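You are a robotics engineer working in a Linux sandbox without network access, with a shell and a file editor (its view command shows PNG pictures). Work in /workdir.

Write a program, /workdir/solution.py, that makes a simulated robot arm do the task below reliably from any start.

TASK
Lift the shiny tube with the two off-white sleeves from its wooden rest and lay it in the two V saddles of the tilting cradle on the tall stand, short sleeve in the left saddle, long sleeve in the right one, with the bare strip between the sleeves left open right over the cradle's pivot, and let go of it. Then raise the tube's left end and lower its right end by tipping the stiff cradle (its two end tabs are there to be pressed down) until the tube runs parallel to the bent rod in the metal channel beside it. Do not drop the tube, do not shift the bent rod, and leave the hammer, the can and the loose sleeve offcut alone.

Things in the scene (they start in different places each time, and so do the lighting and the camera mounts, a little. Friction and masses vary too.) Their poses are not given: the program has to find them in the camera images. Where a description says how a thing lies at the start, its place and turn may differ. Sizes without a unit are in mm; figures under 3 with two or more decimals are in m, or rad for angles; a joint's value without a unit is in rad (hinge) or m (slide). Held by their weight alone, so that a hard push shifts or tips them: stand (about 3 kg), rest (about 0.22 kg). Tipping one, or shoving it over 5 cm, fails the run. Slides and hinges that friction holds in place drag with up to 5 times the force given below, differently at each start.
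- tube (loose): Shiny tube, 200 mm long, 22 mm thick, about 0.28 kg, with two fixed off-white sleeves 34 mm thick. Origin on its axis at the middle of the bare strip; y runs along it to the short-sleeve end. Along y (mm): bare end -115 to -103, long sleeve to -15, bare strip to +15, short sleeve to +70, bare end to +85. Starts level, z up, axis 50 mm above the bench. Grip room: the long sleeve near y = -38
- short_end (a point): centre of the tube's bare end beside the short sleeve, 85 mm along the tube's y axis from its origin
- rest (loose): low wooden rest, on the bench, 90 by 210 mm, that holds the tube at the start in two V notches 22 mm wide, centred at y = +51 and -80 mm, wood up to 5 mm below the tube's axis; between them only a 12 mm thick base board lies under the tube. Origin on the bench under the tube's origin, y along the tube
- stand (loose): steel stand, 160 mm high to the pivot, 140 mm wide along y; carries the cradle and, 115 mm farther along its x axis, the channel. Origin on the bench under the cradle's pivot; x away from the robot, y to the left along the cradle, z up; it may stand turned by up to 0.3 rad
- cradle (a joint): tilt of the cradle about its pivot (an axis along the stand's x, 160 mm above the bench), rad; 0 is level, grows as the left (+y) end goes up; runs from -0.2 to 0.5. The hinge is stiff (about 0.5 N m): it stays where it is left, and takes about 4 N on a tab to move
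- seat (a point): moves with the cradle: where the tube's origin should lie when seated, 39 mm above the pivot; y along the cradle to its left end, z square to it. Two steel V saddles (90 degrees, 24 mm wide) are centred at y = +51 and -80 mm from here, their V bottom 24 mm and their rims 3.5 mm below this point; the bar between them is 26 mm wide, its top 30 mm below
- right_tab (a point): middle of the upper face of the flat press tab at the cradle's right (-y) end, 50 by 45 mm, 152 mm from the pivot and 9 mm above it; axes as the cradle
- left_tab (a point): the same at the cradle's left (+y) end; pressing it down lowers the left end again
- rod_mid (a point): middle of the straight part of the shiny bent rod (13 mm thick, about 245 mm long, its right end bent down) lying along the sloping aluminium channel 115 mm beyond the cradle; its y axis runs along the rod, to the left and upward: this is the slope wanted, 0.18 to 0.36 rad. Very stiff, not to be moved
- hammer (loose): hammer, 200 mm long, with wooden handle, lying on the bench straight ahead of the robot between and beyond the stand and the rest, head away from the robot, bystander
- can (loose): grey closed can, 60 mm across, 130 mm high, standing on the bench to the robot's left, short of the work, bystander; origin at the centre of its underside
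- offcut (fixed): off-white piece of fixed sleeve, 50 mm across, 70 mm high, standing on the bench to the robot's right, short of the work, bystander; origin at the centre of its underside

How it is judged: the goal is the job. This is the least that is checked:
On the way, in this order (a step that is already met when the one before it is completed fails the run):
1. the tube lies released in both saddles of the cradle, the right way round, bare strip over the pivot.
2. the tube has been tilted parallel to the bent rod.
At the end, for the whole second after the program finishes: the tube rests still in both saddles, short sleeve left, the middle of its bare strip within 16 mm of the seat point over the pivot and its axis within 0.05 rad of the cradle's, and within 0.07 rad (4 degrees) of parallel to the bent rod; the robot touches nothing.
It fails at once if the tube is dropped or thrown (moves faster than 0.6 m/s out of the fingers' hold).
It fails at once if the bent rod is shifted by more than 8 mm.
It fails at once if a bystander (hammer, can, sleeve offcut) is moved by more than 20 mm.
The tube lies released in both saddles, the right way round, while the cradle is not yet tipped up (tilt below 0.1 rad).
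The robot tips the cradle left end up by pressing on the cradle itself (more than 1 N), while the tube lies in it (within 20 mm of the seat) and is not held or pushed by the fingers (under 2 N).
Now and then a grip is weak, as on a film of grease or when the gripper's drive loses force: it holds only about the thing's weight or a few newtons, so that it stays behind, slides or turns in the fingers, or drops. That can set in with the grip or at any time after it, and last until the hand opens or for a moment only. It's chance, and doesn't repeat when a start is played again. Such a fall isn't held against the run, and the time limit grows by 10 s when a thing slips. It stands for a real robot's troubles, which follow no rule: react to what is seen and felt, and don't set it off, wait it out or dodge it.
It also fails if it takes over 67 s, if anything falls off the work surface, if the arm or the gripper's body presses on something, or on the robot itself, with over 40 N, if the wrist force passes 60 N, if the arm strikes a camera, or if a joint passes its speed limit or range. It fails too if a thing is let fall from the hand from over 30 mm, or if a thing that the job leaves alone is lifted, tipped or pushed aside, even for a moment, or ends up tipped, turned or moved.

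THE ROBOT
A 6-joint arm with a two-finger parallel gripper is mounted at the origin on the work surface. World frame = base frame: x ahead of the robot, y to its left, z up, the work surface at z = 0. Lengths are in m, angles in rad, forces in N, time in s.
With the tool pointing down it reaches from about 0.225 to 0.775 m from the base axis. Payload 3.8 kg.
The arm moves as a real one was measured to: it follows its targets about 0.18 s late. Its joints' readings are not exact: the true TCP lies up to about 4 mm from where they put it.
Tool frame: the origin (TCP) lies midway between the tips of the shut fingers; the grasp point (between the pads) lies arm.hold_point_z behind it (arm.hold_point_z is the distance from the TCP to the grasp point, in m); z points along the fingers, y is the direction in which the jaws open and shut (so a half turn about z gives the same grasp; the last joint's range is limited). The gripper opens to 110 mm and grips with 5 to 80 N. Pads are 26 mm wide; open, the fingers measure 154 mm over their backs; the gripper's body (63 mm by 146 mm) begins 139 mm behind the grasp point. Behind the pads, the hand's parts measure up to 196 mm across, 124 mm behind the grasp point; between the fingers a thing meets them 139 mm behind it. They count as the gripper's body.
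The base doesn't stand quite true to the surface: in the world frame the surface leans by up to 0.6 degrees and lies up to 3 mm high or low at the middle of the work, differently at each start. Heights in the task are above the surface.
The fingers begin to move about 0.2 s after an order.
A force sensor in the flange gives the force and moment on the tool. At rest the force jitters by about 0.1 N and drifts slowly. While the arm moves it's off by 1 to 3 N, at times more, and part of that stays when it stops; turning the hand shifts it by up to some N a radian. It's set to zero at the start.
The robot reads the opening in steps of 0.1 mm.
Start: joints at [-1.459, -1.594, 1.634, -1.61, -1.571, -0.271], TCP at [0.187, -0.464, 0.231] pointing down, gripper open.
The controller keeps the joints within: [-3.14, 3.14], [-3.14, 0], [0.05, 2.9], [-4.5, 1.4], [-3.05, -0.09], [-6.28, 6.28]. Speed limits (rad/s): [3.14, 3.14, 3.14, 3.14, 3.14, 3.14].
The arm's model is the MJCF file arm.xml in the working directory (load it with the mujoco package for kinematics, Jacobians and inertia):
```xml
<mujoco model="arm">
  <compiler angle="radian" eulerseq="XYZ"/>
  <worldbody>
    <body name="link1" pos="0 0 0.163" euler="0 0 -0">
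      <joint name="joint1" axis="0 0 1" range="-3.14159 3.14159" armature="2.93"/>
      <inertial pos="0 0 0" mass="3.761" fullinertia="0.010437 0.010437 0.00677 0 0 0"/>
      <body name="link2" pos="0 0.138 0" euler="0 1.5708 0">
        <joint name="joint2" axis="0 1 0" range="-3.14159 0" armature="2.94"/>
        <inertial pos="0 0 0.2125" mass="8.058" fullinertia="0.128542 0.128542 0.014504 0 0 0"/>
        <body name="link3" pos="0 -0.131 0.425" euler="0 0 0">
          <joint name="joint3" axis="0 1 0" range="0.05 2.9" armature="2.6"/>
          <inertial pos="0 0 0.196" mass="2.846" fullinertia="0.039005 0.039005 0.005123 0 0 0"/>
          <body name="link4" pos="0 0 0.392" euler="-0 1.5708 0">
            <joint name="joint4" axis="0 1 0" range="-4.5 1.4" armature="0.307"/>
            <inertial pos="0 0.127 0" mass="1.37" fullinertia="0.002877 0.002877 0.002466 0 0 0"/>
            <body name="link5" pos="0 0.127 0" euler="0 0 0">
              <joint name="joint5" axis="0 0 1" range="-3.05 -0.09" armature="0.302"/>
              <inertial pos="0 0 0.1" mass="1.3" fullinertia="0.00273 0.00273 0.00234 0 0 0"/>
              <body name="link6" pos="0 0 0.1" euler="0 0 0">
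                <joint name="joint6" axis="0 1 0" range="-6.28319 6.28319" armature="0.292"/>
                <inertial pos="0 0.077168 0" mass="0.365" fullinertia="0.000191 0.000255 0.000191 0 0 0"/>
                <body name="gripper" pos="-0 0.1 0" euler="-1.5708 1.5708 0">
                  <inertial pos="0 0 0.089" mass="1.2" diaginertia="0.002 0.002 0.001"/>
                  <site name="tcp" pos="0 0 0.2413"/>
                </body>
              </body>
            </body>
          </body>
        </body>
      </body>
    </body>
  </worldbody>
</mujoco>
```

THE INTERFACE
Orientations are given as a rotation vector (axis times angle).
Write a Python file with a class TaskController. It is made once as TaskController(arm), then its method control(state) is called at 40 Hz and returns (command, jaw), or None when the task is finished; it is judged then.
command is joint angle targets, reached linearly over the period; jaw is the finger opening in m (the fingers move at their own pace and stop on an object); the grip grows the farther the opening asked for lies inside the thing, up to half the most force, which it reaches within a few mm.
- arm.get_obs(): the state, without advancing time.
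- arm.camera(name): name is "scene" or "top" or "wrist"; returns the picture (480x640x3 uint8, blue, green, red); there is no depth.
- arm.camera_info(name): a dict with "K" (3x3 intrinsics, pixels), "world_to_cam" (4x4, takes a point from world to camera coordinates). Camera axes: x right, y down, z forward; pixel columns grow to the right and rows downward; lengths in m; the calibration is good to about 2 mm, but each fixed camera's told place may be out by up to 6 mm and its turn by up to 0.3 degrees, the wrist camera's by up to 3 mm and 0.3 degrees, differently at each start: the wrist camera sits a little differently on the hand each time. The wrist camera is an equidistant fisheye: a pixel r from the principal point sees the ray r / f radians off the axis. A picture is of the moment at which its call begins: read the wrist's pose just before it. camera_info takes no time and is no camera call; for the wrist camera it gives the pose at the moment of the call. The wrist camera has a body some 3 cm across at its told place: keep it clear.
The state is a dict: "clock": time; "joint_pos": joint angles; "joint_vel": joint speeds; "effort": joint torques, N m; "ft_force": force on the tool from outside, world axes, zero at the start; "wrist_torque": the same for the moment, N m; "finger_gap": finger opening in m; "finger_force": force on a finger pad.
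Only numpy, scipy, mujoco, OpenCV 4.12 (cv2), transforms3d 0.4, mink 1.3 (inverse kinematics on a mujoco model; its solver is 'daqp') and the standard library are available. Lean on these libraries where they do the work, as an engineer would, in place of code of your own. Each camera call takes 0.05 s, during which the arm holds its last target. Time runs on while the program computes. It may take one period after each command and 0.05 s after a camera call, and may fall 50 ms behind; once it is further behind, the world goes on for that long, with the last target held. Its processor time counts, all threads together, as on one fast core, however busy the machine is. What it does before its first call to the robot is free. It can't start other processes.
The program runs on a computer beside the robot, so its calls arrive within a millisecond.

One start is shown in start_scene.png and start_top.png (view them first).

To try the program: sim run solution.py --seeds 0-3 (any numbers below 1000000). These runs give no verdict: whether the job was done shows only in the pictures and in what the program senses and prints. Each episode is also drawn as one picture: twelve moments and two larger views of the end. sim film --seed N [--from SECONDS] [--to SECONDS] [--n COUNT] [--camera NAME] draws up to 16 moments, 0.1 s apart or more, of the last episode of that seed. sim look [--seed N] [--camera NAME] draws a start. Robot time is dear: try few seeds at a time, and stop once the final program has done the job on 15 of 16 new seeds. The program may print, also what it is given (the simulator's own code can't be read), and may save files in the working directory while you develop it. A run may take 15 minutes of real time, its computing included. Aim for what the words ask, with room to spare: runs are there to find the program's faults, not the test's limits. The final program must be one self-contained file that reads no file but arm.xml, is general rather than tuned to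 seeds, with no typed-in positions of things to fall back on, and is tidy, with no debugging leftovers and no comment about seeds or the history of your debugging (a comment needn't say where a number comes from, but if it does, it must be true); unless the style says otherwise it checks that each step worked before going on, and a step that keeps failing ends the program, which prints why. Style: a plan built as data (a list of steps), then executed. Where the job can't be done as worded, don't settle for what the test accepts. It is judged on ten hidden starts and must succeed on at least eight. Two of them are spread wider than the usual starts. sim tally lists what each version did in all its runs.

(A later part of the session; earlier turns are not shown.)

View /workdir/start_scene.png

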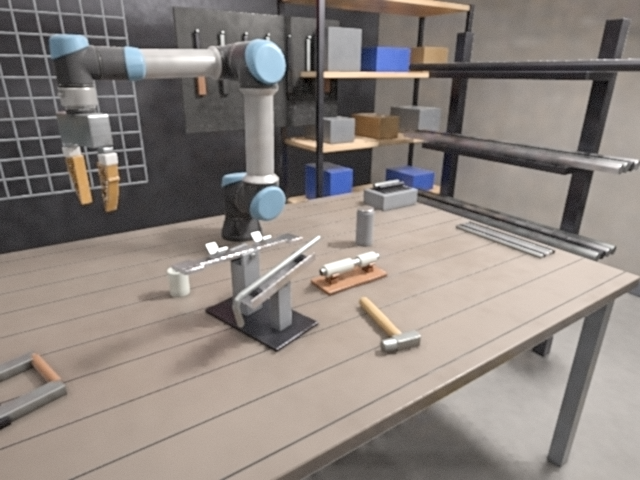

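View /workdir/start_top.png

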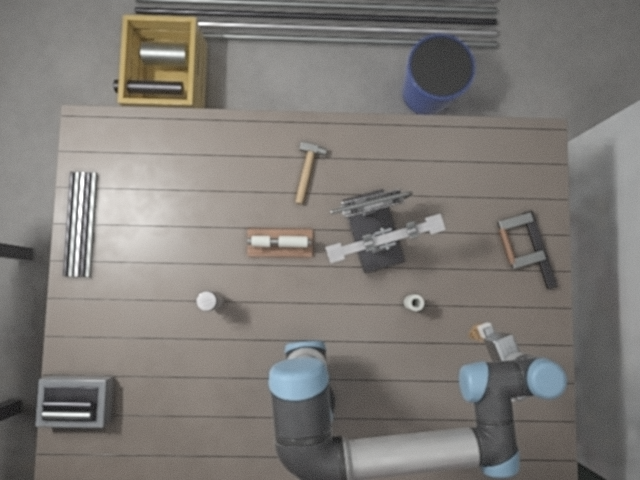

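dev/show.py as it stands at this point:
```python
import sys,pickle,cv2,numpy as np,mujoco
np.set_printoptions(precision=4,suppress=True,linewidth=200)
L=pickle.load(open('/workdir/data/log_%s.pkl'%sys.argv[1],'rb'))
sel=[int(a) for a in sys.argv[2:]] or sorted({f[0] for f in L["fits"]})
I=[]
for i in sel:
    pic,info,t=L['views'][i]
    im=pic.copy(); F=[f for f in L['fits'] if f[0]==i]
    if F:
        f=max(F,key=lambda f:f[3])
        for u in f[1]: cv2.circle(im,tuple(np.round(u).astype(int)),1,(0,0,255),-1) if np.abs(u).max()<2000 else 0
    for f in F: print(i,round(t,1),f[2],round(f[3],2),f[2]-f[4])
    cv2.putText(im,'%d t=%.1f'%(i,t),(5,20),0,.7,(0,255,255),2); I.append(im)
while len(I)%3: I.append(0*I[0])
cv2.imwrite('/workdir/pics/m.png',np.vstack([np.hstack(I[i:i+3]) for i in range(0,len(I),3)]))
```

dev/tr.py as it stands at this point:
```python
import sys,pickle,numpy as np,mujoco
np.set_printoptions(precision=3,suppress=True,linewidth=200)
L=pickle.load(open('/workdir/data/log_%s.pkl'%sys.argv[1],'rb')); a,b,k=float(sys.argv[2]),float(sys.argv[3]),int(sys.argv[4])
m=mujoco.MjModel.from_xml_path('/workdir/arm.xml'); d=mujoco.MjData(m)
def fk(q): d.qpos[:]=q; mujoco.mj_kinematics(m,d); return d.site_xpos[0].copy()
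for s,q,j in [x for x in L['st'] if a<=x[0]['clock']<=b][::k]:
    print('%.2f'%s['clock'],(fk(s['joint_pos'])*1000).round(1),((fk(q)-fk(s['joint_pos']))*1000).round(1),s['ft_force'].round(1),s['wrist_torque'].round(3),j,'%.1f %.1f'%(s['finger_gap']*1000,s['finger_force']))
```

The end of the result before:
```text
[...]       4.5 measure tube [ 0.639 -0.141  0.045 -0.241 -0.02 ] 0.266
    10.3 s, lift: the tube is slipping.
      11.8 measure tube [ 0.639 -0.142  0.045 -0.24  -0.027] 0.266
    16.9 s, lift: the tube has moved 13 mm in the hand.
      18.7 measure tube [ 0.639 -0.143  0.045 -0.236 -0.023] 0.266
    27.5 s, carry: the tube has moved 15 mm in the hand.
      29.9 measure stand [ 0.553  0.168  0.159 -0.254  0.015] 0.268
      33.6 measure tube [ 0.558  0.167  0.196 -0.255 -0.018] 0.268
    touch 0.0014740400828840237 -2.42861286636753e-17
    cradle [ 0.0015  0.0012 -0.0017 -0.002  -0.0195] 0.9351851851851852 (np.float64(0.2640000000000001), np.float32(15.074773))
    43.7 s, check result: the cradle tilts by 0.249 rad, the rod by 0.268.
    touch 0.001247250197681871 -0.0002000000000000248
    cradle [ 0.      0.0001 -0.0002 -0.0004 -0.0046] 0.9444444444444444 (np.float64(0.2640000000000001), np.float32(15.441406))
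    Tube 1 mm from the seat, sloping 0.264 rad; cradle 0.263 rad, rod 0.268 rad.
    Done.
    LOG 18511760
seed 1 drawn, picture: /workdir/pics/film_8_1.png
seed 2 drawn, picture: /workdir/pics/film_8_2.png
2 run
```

```bash
cd /workdir; python dev/show.py 18511760 3 4 5 6 7 8 9 10 11 12 13 14 15 16 17 18 19 20| cut -c1-150; python dev/tr.py 18511760 8.8 11 3;echo; python dev/tr.py 18511760 15.5 17.5 3; echo;python dev/tr.py 18511760 22 29 5
```

View /workdir/pics/m.png

```text
3 8.6 [ 0.6372 -0.1413  0.0461 -0.2415 -0.0047] 0.93 [-0.0016  0.0002  0.0008 -0.0007  0.0151]
4 10.2 [ 0.6373 -0.1414  0.0462 -0.2413 -0.0036] 0.9 [ 0.0002 -0.      0.0002  0.0002  0.0011]
5 10.3 [ 0.6373 -0.1414  0.0462 -0.2408 -0.0041] 0.9 [ 0.      0.     -0.      0.0005 -0.0005]
6 13.0 [ 0.6392 -0.1418  0.0445 -0.2396 -0.0266] 0.97 [ 0.0019 -0.0004 -0.0017  0.0017 -0.023 ]
7 14.6 [ 0.6377 -0.1415  0.046  -0.2398 -0.0052] 0.93 [-0.0015  0.0003  0.0015 -0.0002  0.0214]
8 16.1 [ 0.6379 -0.1415  0.0462 -0.2381 -0.0042] 0.89 [ 0.0002 -0.      0.0002  0.0017  0.0011]
8 16.1 [ 0.6379 -0.1415  0.0462 -0.2381 -0.0042] 0.89 [ 0.0002 -0.      0.0002  0.0017  0.0011]
8 16.1 [ 0.6387 -0.1399  0.0423 -0.2251  0.1135] 0.85 [ 0.0011  0.002  -0.0013  0.0147 -0.0413]
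8 16.1 [ 0.6386 -0.1401  0.0423 -0.2292  0.0995] 0.88 [0.0009 0.0015 0.0015 0.0106 0.0247]
8 16.1 [ 0.638  -0.1414  0.0455 -0.2388 -0.0135] 0.88 [0.0003 0.0002 0.0103 0.001  0.0717]
10 16.9 [ 0.6378 -0.1414  0.0567 -0.2386 -0.0231] 0.86 [ 0.     -0.     -0.0009 -0.0005 -0.0191]
10 16.9 [ 0.6378 -0.1414  0.0567 -0.2386 -0.0231] 0.86 [ 0.     -0.     -0.0009 -0.0005 -0.0191]
10 16.9 [ 0.6384 -0.1403  0.0529 -0.232   0.0718] 0.88 [ 0.0006  0.0013  0.0006  0.0062 -0.0042]
10 16.9 [ 0.6378 -0.1414  0.0566 -0.2387 -0.0236] 0.86 [ 0.      0.0001  0.0019 -0.0007  0.0604]
10 16.9 [ 0.6387 -0.14    0.0526 -0.2252  0.0967] 0.86 [ 0.001   0.0019 -0.0025  0.013  -0.0593]
11 17.1 [ 0.6383 -0.1403  0.0533 -0.232   0.0684] 0.88 [ 0.     -0.      0.0001 -0.     -0.0034]
11 17.1 [ 0.6383 -0.1403  0.0533 -0.232   0.0684] 0.88 [ 0.     -0.      0.0001 -0.     -0.0034]
11 17.1 [ 0.6385 -0.1401  0.053  -0.2292  0.0838] 0.88 [ 0.0001 -0.0001  0.002   0.0028 -0.148 ]
11 17.1 [ 0.6378 -0.1414  0.0568 -0.239  -0.0243] 0.86 [-0.0002 -0.      0.0094 -0.0072  0.0638]
11 17.1 [ 0.6386 -0.14    0.0529 -0.2259  0.0925] 0.86 [ 0.0002 -0.     -0.0032  0.0061 -0.0593]
12 19.9 [ 0.6395 -0.1434  0.045  -0.2364 -0.0231] 0.97 [ 0.0015 -0.0019 -0.0012  0.0017 -0.0189]
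13 21.5 [ 0.638  -0.1431  0.0458 -0.2363 -0.0072] 0.94 [-0.0015  0.0002  0.0009  0.0001  0.0159]
14 23.0 [ 0.6381 -0.1431  0.0458 -0.2356 -0.0088] 0.86 [ 0.0002 -0.      0.      0.0007 -0.0016]
14 23.0 [ 0.6381 -0.1431  0.0458 -0.2356 -0.0088] 0.86 [ 0.0002 -0.      0.      0.0007 -0.0016]
14 23.0 [ 0.6389 -0.1417  0.0422 -0.2231  0.1063] 0.86 [ 0.001   0.0019 -0.0012  0.0132 -0.0465]
14 23.0 [ 0.6387 -0.1419  0.0424 -0.2271  0.0846] 0.88 [0.0008 0.0013 0.0018 0.0092 0.0118]
14 23.0 [ 0.6381 -0.1431  0.0459 -0.2356 -0.0075] 0.89 [0.0002 0.0001 0.0109 0.0006 0.0797]
16 23.8 [ 0.638  -0.1431  0.0568 -0.2356 -0.0211] 0.89 [ 0.     -0.     -0.0004  0.     -0.0137]
16 23.8 [ 0.638  -0.1431  0.0568 -0.2356 -0.0211] 0.89 [ 0.     -0.     -0.0004  0.     -0.0137]
16 23.8 [ 0.6386 -0.1419  0.053  -0.2282  0.0706] 0.88 [ 0.0007  0.0013  0.001   0.0075 -0.0021]
16 23.8 [ 0.6389 -0.1416  0.0527 -0.2221  0.0986] 0.86 [ 0.001   0.0019 -0.0021  0.0137 -0.0541]
16 23.8 [ 0.638  -0.1431  0.0568 -0.2355 -0.0209] 0.9 [0.0001 0.0001 0.0104 0.0001 0.0664]
8.81 [ 630.5 -174.9   77. ] [-0.1 -0.  -2.8] [-2.8  2.4  0.8] [ 0.044 -0.037 -0.029] 0.06 60.0 0.0
8.88 [ 630.6 -174.9   76.1] [-0.3 -0.1 -6.3] [-3.2  3.   0.7] [ 0.026 -0.042 -0.03 ] 0.06 60.0 0.0
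8.96 [ 630.5 -174.9   73.7] [-0.5 -0.1 -9.8] [-3.7  3.3  0.7] [ 0.021 -0.048 -0.024] 0.06 60.0 0.0
9.03 [ 630.4 -175.    69.8] [ -0.6  -0.1 -12.7] [-3.8  3.3  0.3] [ 0.042 -0.038 -0.031] 0.06 60.0 0.0
9.11 [ 630.2 -175.    64.6] [ -0.7  -0.1 -14.8] [-3.6  3.   0.7] [ 0.021 -0.057 -0.03 ] 0.06 60.0 0.0
9.18 [ 630.  -175.1   58.2] [ -0.7  -0.1 -15.6] [-2.7  3.2 -0.1] [ 0.032 -0.034 -0.027] 0.06 60.0 0.0
9.26 [ 629.7 -175.2   51.4] [ -0.6  -0.1 -15. ] [-2.8  3.5 -0.1] [ 0.02  -0.034 -0.02 ] 0.06 60.0 0.0
9.33 [ 629.4 -175.2   44.7] [ -0.5  -0.1 -13.2] [-2.9  3.   0.2] [ 0.013 -0.022 -0.038] 0.06 60.0 0.0
9.41 [ 629.2 -175.3   38.6] [ -0.4  -0.1 -10.2] [-3.3  3.5  0.4] [-0.002 -0.022 -0.031] 0.06 60.0 0.0
9.48 [ 628.9 -175.3   33.7] [-0.2 -0.1 -6.4] [-3.6  3.4 -0.2] [-0.007 -0.037 -0.037] 0.06 60.0 0.0
9.56 [ 628.8 -175.4   30.5] [-0.1 -0.  -3.1] [-3.1  2.7  0.1] [ 0.007 -0.032 -0.023] 0.06 60.0 0.0
9.63 [ 628.7 -175.4   28.7] [ 0.  -0.  -1.3] [-3.2  3.   0.3] [-0.012 -0.034 -0.032] 0.06 60.0 0.0
9.71 [ 628.7 -175.4   27.9] [ 0.  -0.  -0.6] [-2.9  2.9  0.4] [ 0.013 -0.031 -0.031] 0.06 60.0 0.0
9.78 [ 628.7 -175.4   27.6] [ 0.  -0.  -0.2] [-3.2  3.2  0.5] [-0.004 -0.025 -0.029] 0.06 60.0 0.0
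9.86 [ 628.8 -175.4   27.4] [ 0.  -0.  -0.1] [-3.1  3.2  0.4] [-0.005 -0.031 -0.026] 0.015 60.0 0.0
9.93 [ 628.8 -175.4   27.4] [-0.   0.  -0.1] [-3.2  3.   0.3] [-0.006 -0.031 -0.034] 0.015 60.0 0.0
10.01 [ 628.8 -175.4   27.4] [ 0.  0. -0.] [-3.2  3.2  0.5] [ 0.005 -0.034 -0.038] 0.015 57.0 0.0
10.08 [ 628.8 -175.4   27.4] [-0.  0. -0.] [-3.1  3.4  2.1] [ 0.147  0.415 -0.037] 0.015 34.1 1.9
10.16 [ 628.7 -175.4   27.3] [ 0.1 -0.   0. ] [-3.8  3.3  0.5] [0.027 0.203 0.004] 0.015 31.0 40.0
10.28 [ 628.7 -175.4   27.3] [ 0.1 -0.   0.2] [-3.6  3.4  0.8] [ 0.023  0.152 -0.007] 0.015 29.9 41.1
10.41 [ 628.7 -175.4   27.3] [-0.  0. -0.] [-3.3  3.2  0.5] [-0.02   0.027 -0.018] 0.015 31.5 12.8
10.48 [ 628.7 -175.4   27.3] [ 0.  0. -0.] [-3.3  2.8  0.1] [-0.031  0.024 -0.01 ] 0.015 31.5 12.7
10.56 [ 628.7 -175.4   27.3] [0.  0.  0.3] [-3.   3.1  0.3] [-0.029  0.001 -0.024] 0.015 31.5 12.7
10.63 [ 628.7 -175.4   27.4] [-0.   0.   1.4] [-3.1  2.7 -1.6] [-0.104 -0.167 -0.014] 0.015 31.5 12.7
10.71 [ 628.6 -175.4   27.8] [ 0.  -0.   1.6] [-2.1  3.3 -1.2] [-0.037 -0.177 -0.007] 0.015 31.5 12.7
10.78 [ 628.6 -175.3   28.4] [ 0.  -0.   0.9] [-2.8  3.2 -1. ] [-0.04  -0.147  0.003] 0.015 31.5 12.7
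10.86 [ 628.6 -175.4   28.9] [ 0.  -0.   0.4] [-3.   3.1 -0.8] [-0.045 -0.151 -0.017] 0.015 31.5 12.7
10.93 [ 628.7 -175.4   29.1] [-0.  -0.   0.2] [-2.7  2.8 -1.3] [-0.068 -0.253 -0.012] 0.06 31.5 12.7

15.51 [ 629.4 -175.5   29.1] [ 0.  -0.  -1.9] [-3.8  3.7  0.5] [ 0.001 -0.033 -0.025] 0.06 60.0 0.0
15.58 [ 629.3 -175.5   28.1] [ 0.  -0.  -0.8] [-3.4  3.3  0.5] [-0.006 -0.038 -0.029] 0.06 60.0 0.0
15.66 [ 629.4 -175.5   27.6] [ 0.  -0.  -0.3] [-3.4  3.2  0.4] [-0.002 -0.03  -0.033] 0.06 60.0 0.0
15.73 [ 629.4 -175.6   27.4] [ 0.  -0.  -0.1] [-3.2  3.1  1. ] [ 0.004 -0.035 -0.022] 0.015 60.0 0.0
15.81 [ 629.4 -175.6   27.3] [ 0.   0.  -0.1] [-3.1  3.2  0.1] [ 0.01  -0.041 -0.025] 0.015 60.0 0.0
15.88 [ 629.4 -175.6   27.3] [ 0.  0. -0.] [-3.1  3.3  0.3] [ 0.005 -0.034 -0.037] 0.015 60.0 0.0
15.96 [ 629.4 -175.6   27.3] [ 0. -0. -0.] [-3.3  3.6  0.7] [ 0.006 -0.043 -0.034] 0.015 43.0 0.0
16.03 [ 629.3 -175.6   27.3] [ 0.1 -0.   0. ] [-4.2  3.2  1.1] [0.047 0.221 0.009] 0.015 29.6 40.0
16.11 [ 629.3 -175.6   27.3] [ 0.1 -0.   0. ] [-4.3  3.   1.3] [0.03  0.211 0.005] 0.015 29.6 40.0
16.33 [ 629.3 -175.6   27.3] [ 0.1 -0.   1.5] [-4.1  3.4  0.9] [0.003 0.152 0.   ] 0.015 29.6 40.0
16.41 [ 629.2 -175.5   27.6] [ 0.2 -0.1  5. ] [-3.   3.  -2.6] [-0.023 -0.109 -0.034] 0.015 29.6 40.0
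16.48 [ 629.1 -175.4   29.1] [ 0.3 -0.2  7.6] [-3.3  2.9 -3.4] [-0.055 -0.01  -0.034] 0.015 29.6 40.0
16.61 [ 629.2 -175.5   34. ] [ 0.2 -0.1  5.1] [-3.4  3.5 -3.4] [-0.069 -0.046 -0.029] 0.015 29.6 40.0
16.68 [ 629.2 -175.5   36.2] [ 0.2 -0.1  3. ] [-3.8  3.  -4. ] [-0.059 -0.033 -0.029] 0.015 29.6 40.0
16.76 [ 629.2 -175.5   37.7] [ 0.2 -0.1  1.6] [-3.7  2.6 -3.4] [-0.059 -0.053 -0.023] 0.015 29.6 40.0
16.83 [ 629.2 -175.5   38.4] [ 0.2 -0.1  0.9] [-3.   3.  -3.5] [-0.082 -0.055 -0.024] 0.015 29.6 40.0
17.07 [ 629.2 -175.5   38.9] [ 0.2 -0.1  0.4] [-3.1  2.7 -3.6] [-0.069 -0.044 -0.019] 0.015 29.6 40.0
17.31 [ 629.1 -175.5   38.9] [ 0.2 -0.1  0.4] [-3.3  3.1 -3.8] [-0.047 -0.045 -0.026] 0.015 29.6 40.0
17.38 [ 629.1 -175.5   38.9] [ 0.2 -0.1  0.4] [-3.5  3.  -4. ] [-0.055 -0.048 -0.014] 0.015 29.6 40.0
17.46 [ 629.1 -175.5   38.9] [-0.  -0.5  0.9] [-3.2  2.9 -3.9] [-0.052 -0.053 -0.033] 0.015 29.6 40.0

22.01 [ 630.9 -177.    58. ] [ -0.6  -0.1 -15.5] [-2.6  2.6  0.9] [ 0.026 -0.038 -0.029] 0.06 60.0 0.0
22.13 [ 630.5 -177.1   46.7] [ -0.5  -0.1 -13.9] [-3.5  2.7  1.3] [ 0.022 -0.05  -0.037] 0.06 60.0 0.0
22.26 [ 630.1 -177.2   36.7] [-0.3 -0.1 -9. ] [-3.3  2.3  0.2] [ 0.013 -0.035 -0.028] 0.06 60.0 0.0
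22.38 [ 629.8 -177.2   30.3] [-0.1 -0.  -3.1] [-2.4  2.8  0.7] [ 0.01  -0.026 -0.022] 0.06 60.0 0.0
22.51 [ 629.7 -177.2   27.9] [ 0.  -0.  -0.8] [-3.5  2.9  0.5] [ 0.009 -0.024 -0.018] 0.06 60.0 0.0
22.63 [ 629.7 -177.3   27.3] [ 0.  -0.  -0.2] [-3.5  3.2  0.4] [ 0.009 -0.036 -0.019] 0.015 60.0 0.0
22.76 [ 629.7 -177.3   27.2] [ 0. -0. -0.] [-3.4  2.7  0.6] [ 0.017 -0.028 -0.031] 0.015 60.0 0.0
22.88 [ 629.7 -177.3   27.2] [-0. -0. -0.] [-3.2  2.8  0.4] [ 0.013 -0.033 -0.026] 0.015 43.0 0.0
23.01 [ 629.7 -177.3   27.2] [ 0.1 -0.   0. ] [-4.1  3.1  0.8] [ 0.074  0.212 -0.004] 0.015 29.6 40.0
23.27 [ 629.7 -177.3   27.2] [ 0.1 -0.   2.5] [-3.7  2.6 -0.7] [-0.038  0.011 -0.015] 0.015 29.6 40.0
23.40 [ 629.5 -177.1   29. ] [ 0.3 -0.2  7.6] [-3.2  3.7 -3.6] [-0.059 -0.032 -0.03 ] 0.015 29.6 40.0
23.57 [ 629.6 -177.2   35.5] [ 0.1 -0.1  3.7] [-3.   3.1 -3.1] [-0.051 -0.04  -0.029] 0.015 29.6 40.0
23.70 [ 629.6 -177.2   37.9] [ 0.2 -0.1  1.3] [-3.3  3.1 -2.9] [-0.065 -0.046 -0.029] 0.015 29.6 40.0
23.99 [ 629.5 -177.2   38.8] [ 0.2 -0.1  0.7] [-3.5  3.1 -3.6] [-0.048 -0.053 -0.023] 0.015 29.6 40.0
24.12 [ 629.4 -177.1   39.5] [ 0.3 -0.2  9.4] [-2.9  3.1 -4.3] [-0.05  -0.035 -0.021] 0.015 29.6 40.0
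24.29 [ 629.4 -177.1   52. ] [ 0.4 -0.2 18.5] [-4.   3.5 -3.3] [-0.038 -0.023 -0.041] 0.015 29.6 40.0
24.42 [ 629.4 -177.1   66.8] [ 0.3 -0.2 34.7] [-4.   2.8 -5.2] [-0.049 -0.016 -0.026] 0.015 29.6 40.0
24.59 [ 630.  -177.4  104.1] [-0.2  0.1 33.2] [-2.3  3.1 -2.2] [-0.062 -0.026 -0.02 ] 0.015 29.6 40.0
24.72 [ 629.9 -177.4  129.9] [-0.1  0.1 43.3] [-3.7  2.3 -5.9] [-0.047 -0.012 -0.023] 0.015 29.6 40.0
24.89 [ 630.3 -177.6  173.6] [-0.6  0.3 30.5] [-2.5  3.6 -1.8] [-0.055 -0.039 -0.022] 0.015 29.6 40.0
25.02 [ 630.1 -177.4  196.8] [-0.3  0.2 29. ] [-3.3  4.4 -4. ] [-0.043 -0.03  -0.027] 0.015 29.6 40.0
25.19 [ 630.1 -177.4  223.5] [-0.3  0.2 11.7] [-2.8  3.4 -2.7] [-0.061 -0.048 -0.03 ] 0.015 29.6 40.0
25.32 [ 629.9 -177.2  231.8] [-0.8  2.6  3.7] [-3.7  2.7 -3.6] [-0.085 -0.039 -0.032] 0.015 29.6 40.0
25.44 [ 629.  -174.9  234.2] [-2.9 10.9  1.2] [-3.2  2.2 -3.4] [-0.211 -0.075 -0.034] 0.015 29.6 40.0
25.62 [ 626.  -163.9  234.9] [-4.9 18.2  0.4] [-3.2  1.8 -3.4] [-0.234 -0.076 -0.038] 0.015 29.6 40.0
25.74 [ 622.3 -150.2  234.9] [-7.9 29.2  0.3] [-2.7  1.7 -2. ] [-0.252 -0.08  -0.038] 0.015 29.6 40.0
25.92 [ 614.9 -122.5  235. ] [-8.8 31.7  0.1] [-1.9  1.1 -3.8] [-0.261 -0.074 -0.023] 0.015 29.6 40.0
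26.04 [608.5 -98.9 234.8] [-11.6  41.8   0.1] [-3.9  2.2 -3.2] [-0.248 -0.081 -0.022] 0.015 29.6 40.0
26.22 [598.  -59.9 234.7] [-10.9  38.6  -0. ] [-3.5  2.4 -3.4] [-0.276 -0.06  -0.017] 0.015 29.6 40.0
26.34 [590.2 -31.3 234.5] [-12.9  45.6   0.1] [-2.9  2.1 -3.7] [-0.204 -0.047 -0.022] 0.015 29.6 40.0
26.52 [578.8  10.7 234.4] [-10.6  37.4   0. ] [-2.9  2.3 -3.2] [-0.233 -0.022 -0.031] 0.015 29.6 40.0
26.64 [571.2  38.3 234.2] [-11.3  39.9   0.1] [-2.3  2.3 -3.1] [-0.161 -0.014 -0.042] 0.015 29.6 40.0
26.82 [561.2  74.6 234. ] [-8.  28.5  0.1] [-3.6  2.3 -2.2] [-0.147 -0.008 -0.031] 0.015 29.6 40.0
26.94 [555.4  95.3 233.9] [-7.3 25.9  0.1] [-4.   3.  -4.1] [-0.093 -0.001 -0.028] 0.015 29.6 40.0
27.12 [549.  118.4 233.8] [-3.7 13.6  0.2] [-3.7  3.2 -3.9] [-0.083  0.01  -0.019] 0.015 29.6 40.0
27.24 [546.2 128.  233.7] [-1.7  6.6  0.3] [-3.3  3.3 -4.3] [-0.03   0.036 -0.02 ] 0.015 29.6 40.0
27.37 [544.9 132.7 233.7] [-0.4  1.8  0.3] [-4.   3.8 -3. ] [-0.066  0.01  -0.019] 0.015 29.6 40.0
27.49 [544.5 134.1 233.7] [0.  0.5 0.3] [-2.8  2.6 -3.2] [-0.134  0.003 -0.012] 0.015 29.6 40.0
28.12 [544.4 134.5 233.7] [0.2 0.  0.3] [-3.3  2.8 -3.3] [-0.147 -0.007 -0.018] 0.015 29.6 40.0
28.25 [544.4 134.5 233.7] [ 0.2  0.  -0.7] [-3.   2.1 -3.2] [-0.16   0.015 -0.021] 0.015 29.6 40.0
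28.38 [544.5 134.5 232.4] [ 0.   0.  -9.7] [-2.8  3.  -1.8] [-0.144 -0.006 -0.026] 0.015 29.6 40.0
28.50 [544.6 134.5 224.8] [ -0.1   0.  -19.1] [-2.9  3.3 -1.7] [-0.149  0.002 -0.023] 0.015 29.6 40.0
28.62 [544.5 134.5 210.6] [ -0.1   0.  -21.2] [-2.7  3.2 -3. ] [-0.152  0.007 -0.016] 0.015 29.6 40.0
28.75 [544.3 134.5 195.2] [  0.    0.  -13.9] [-3.   3.7 -3.4] [-0.158 -0.003 -0.03 ] 0.015 29.6 40.0
28.88 [544.1 134.5 185.1] [ 0.3  0.  -4.3] [-3.1  3.7 -3.9] [-0.173  0.011 -0.034] 0.015 29.6 40.0
29.00 [544.1 134.5 181.6] [ 0.2  0.  -1.1] [-3.2  2.9 -3.1] [-0.157  0.006 -0.025] 0.06 29.6 40.0
```

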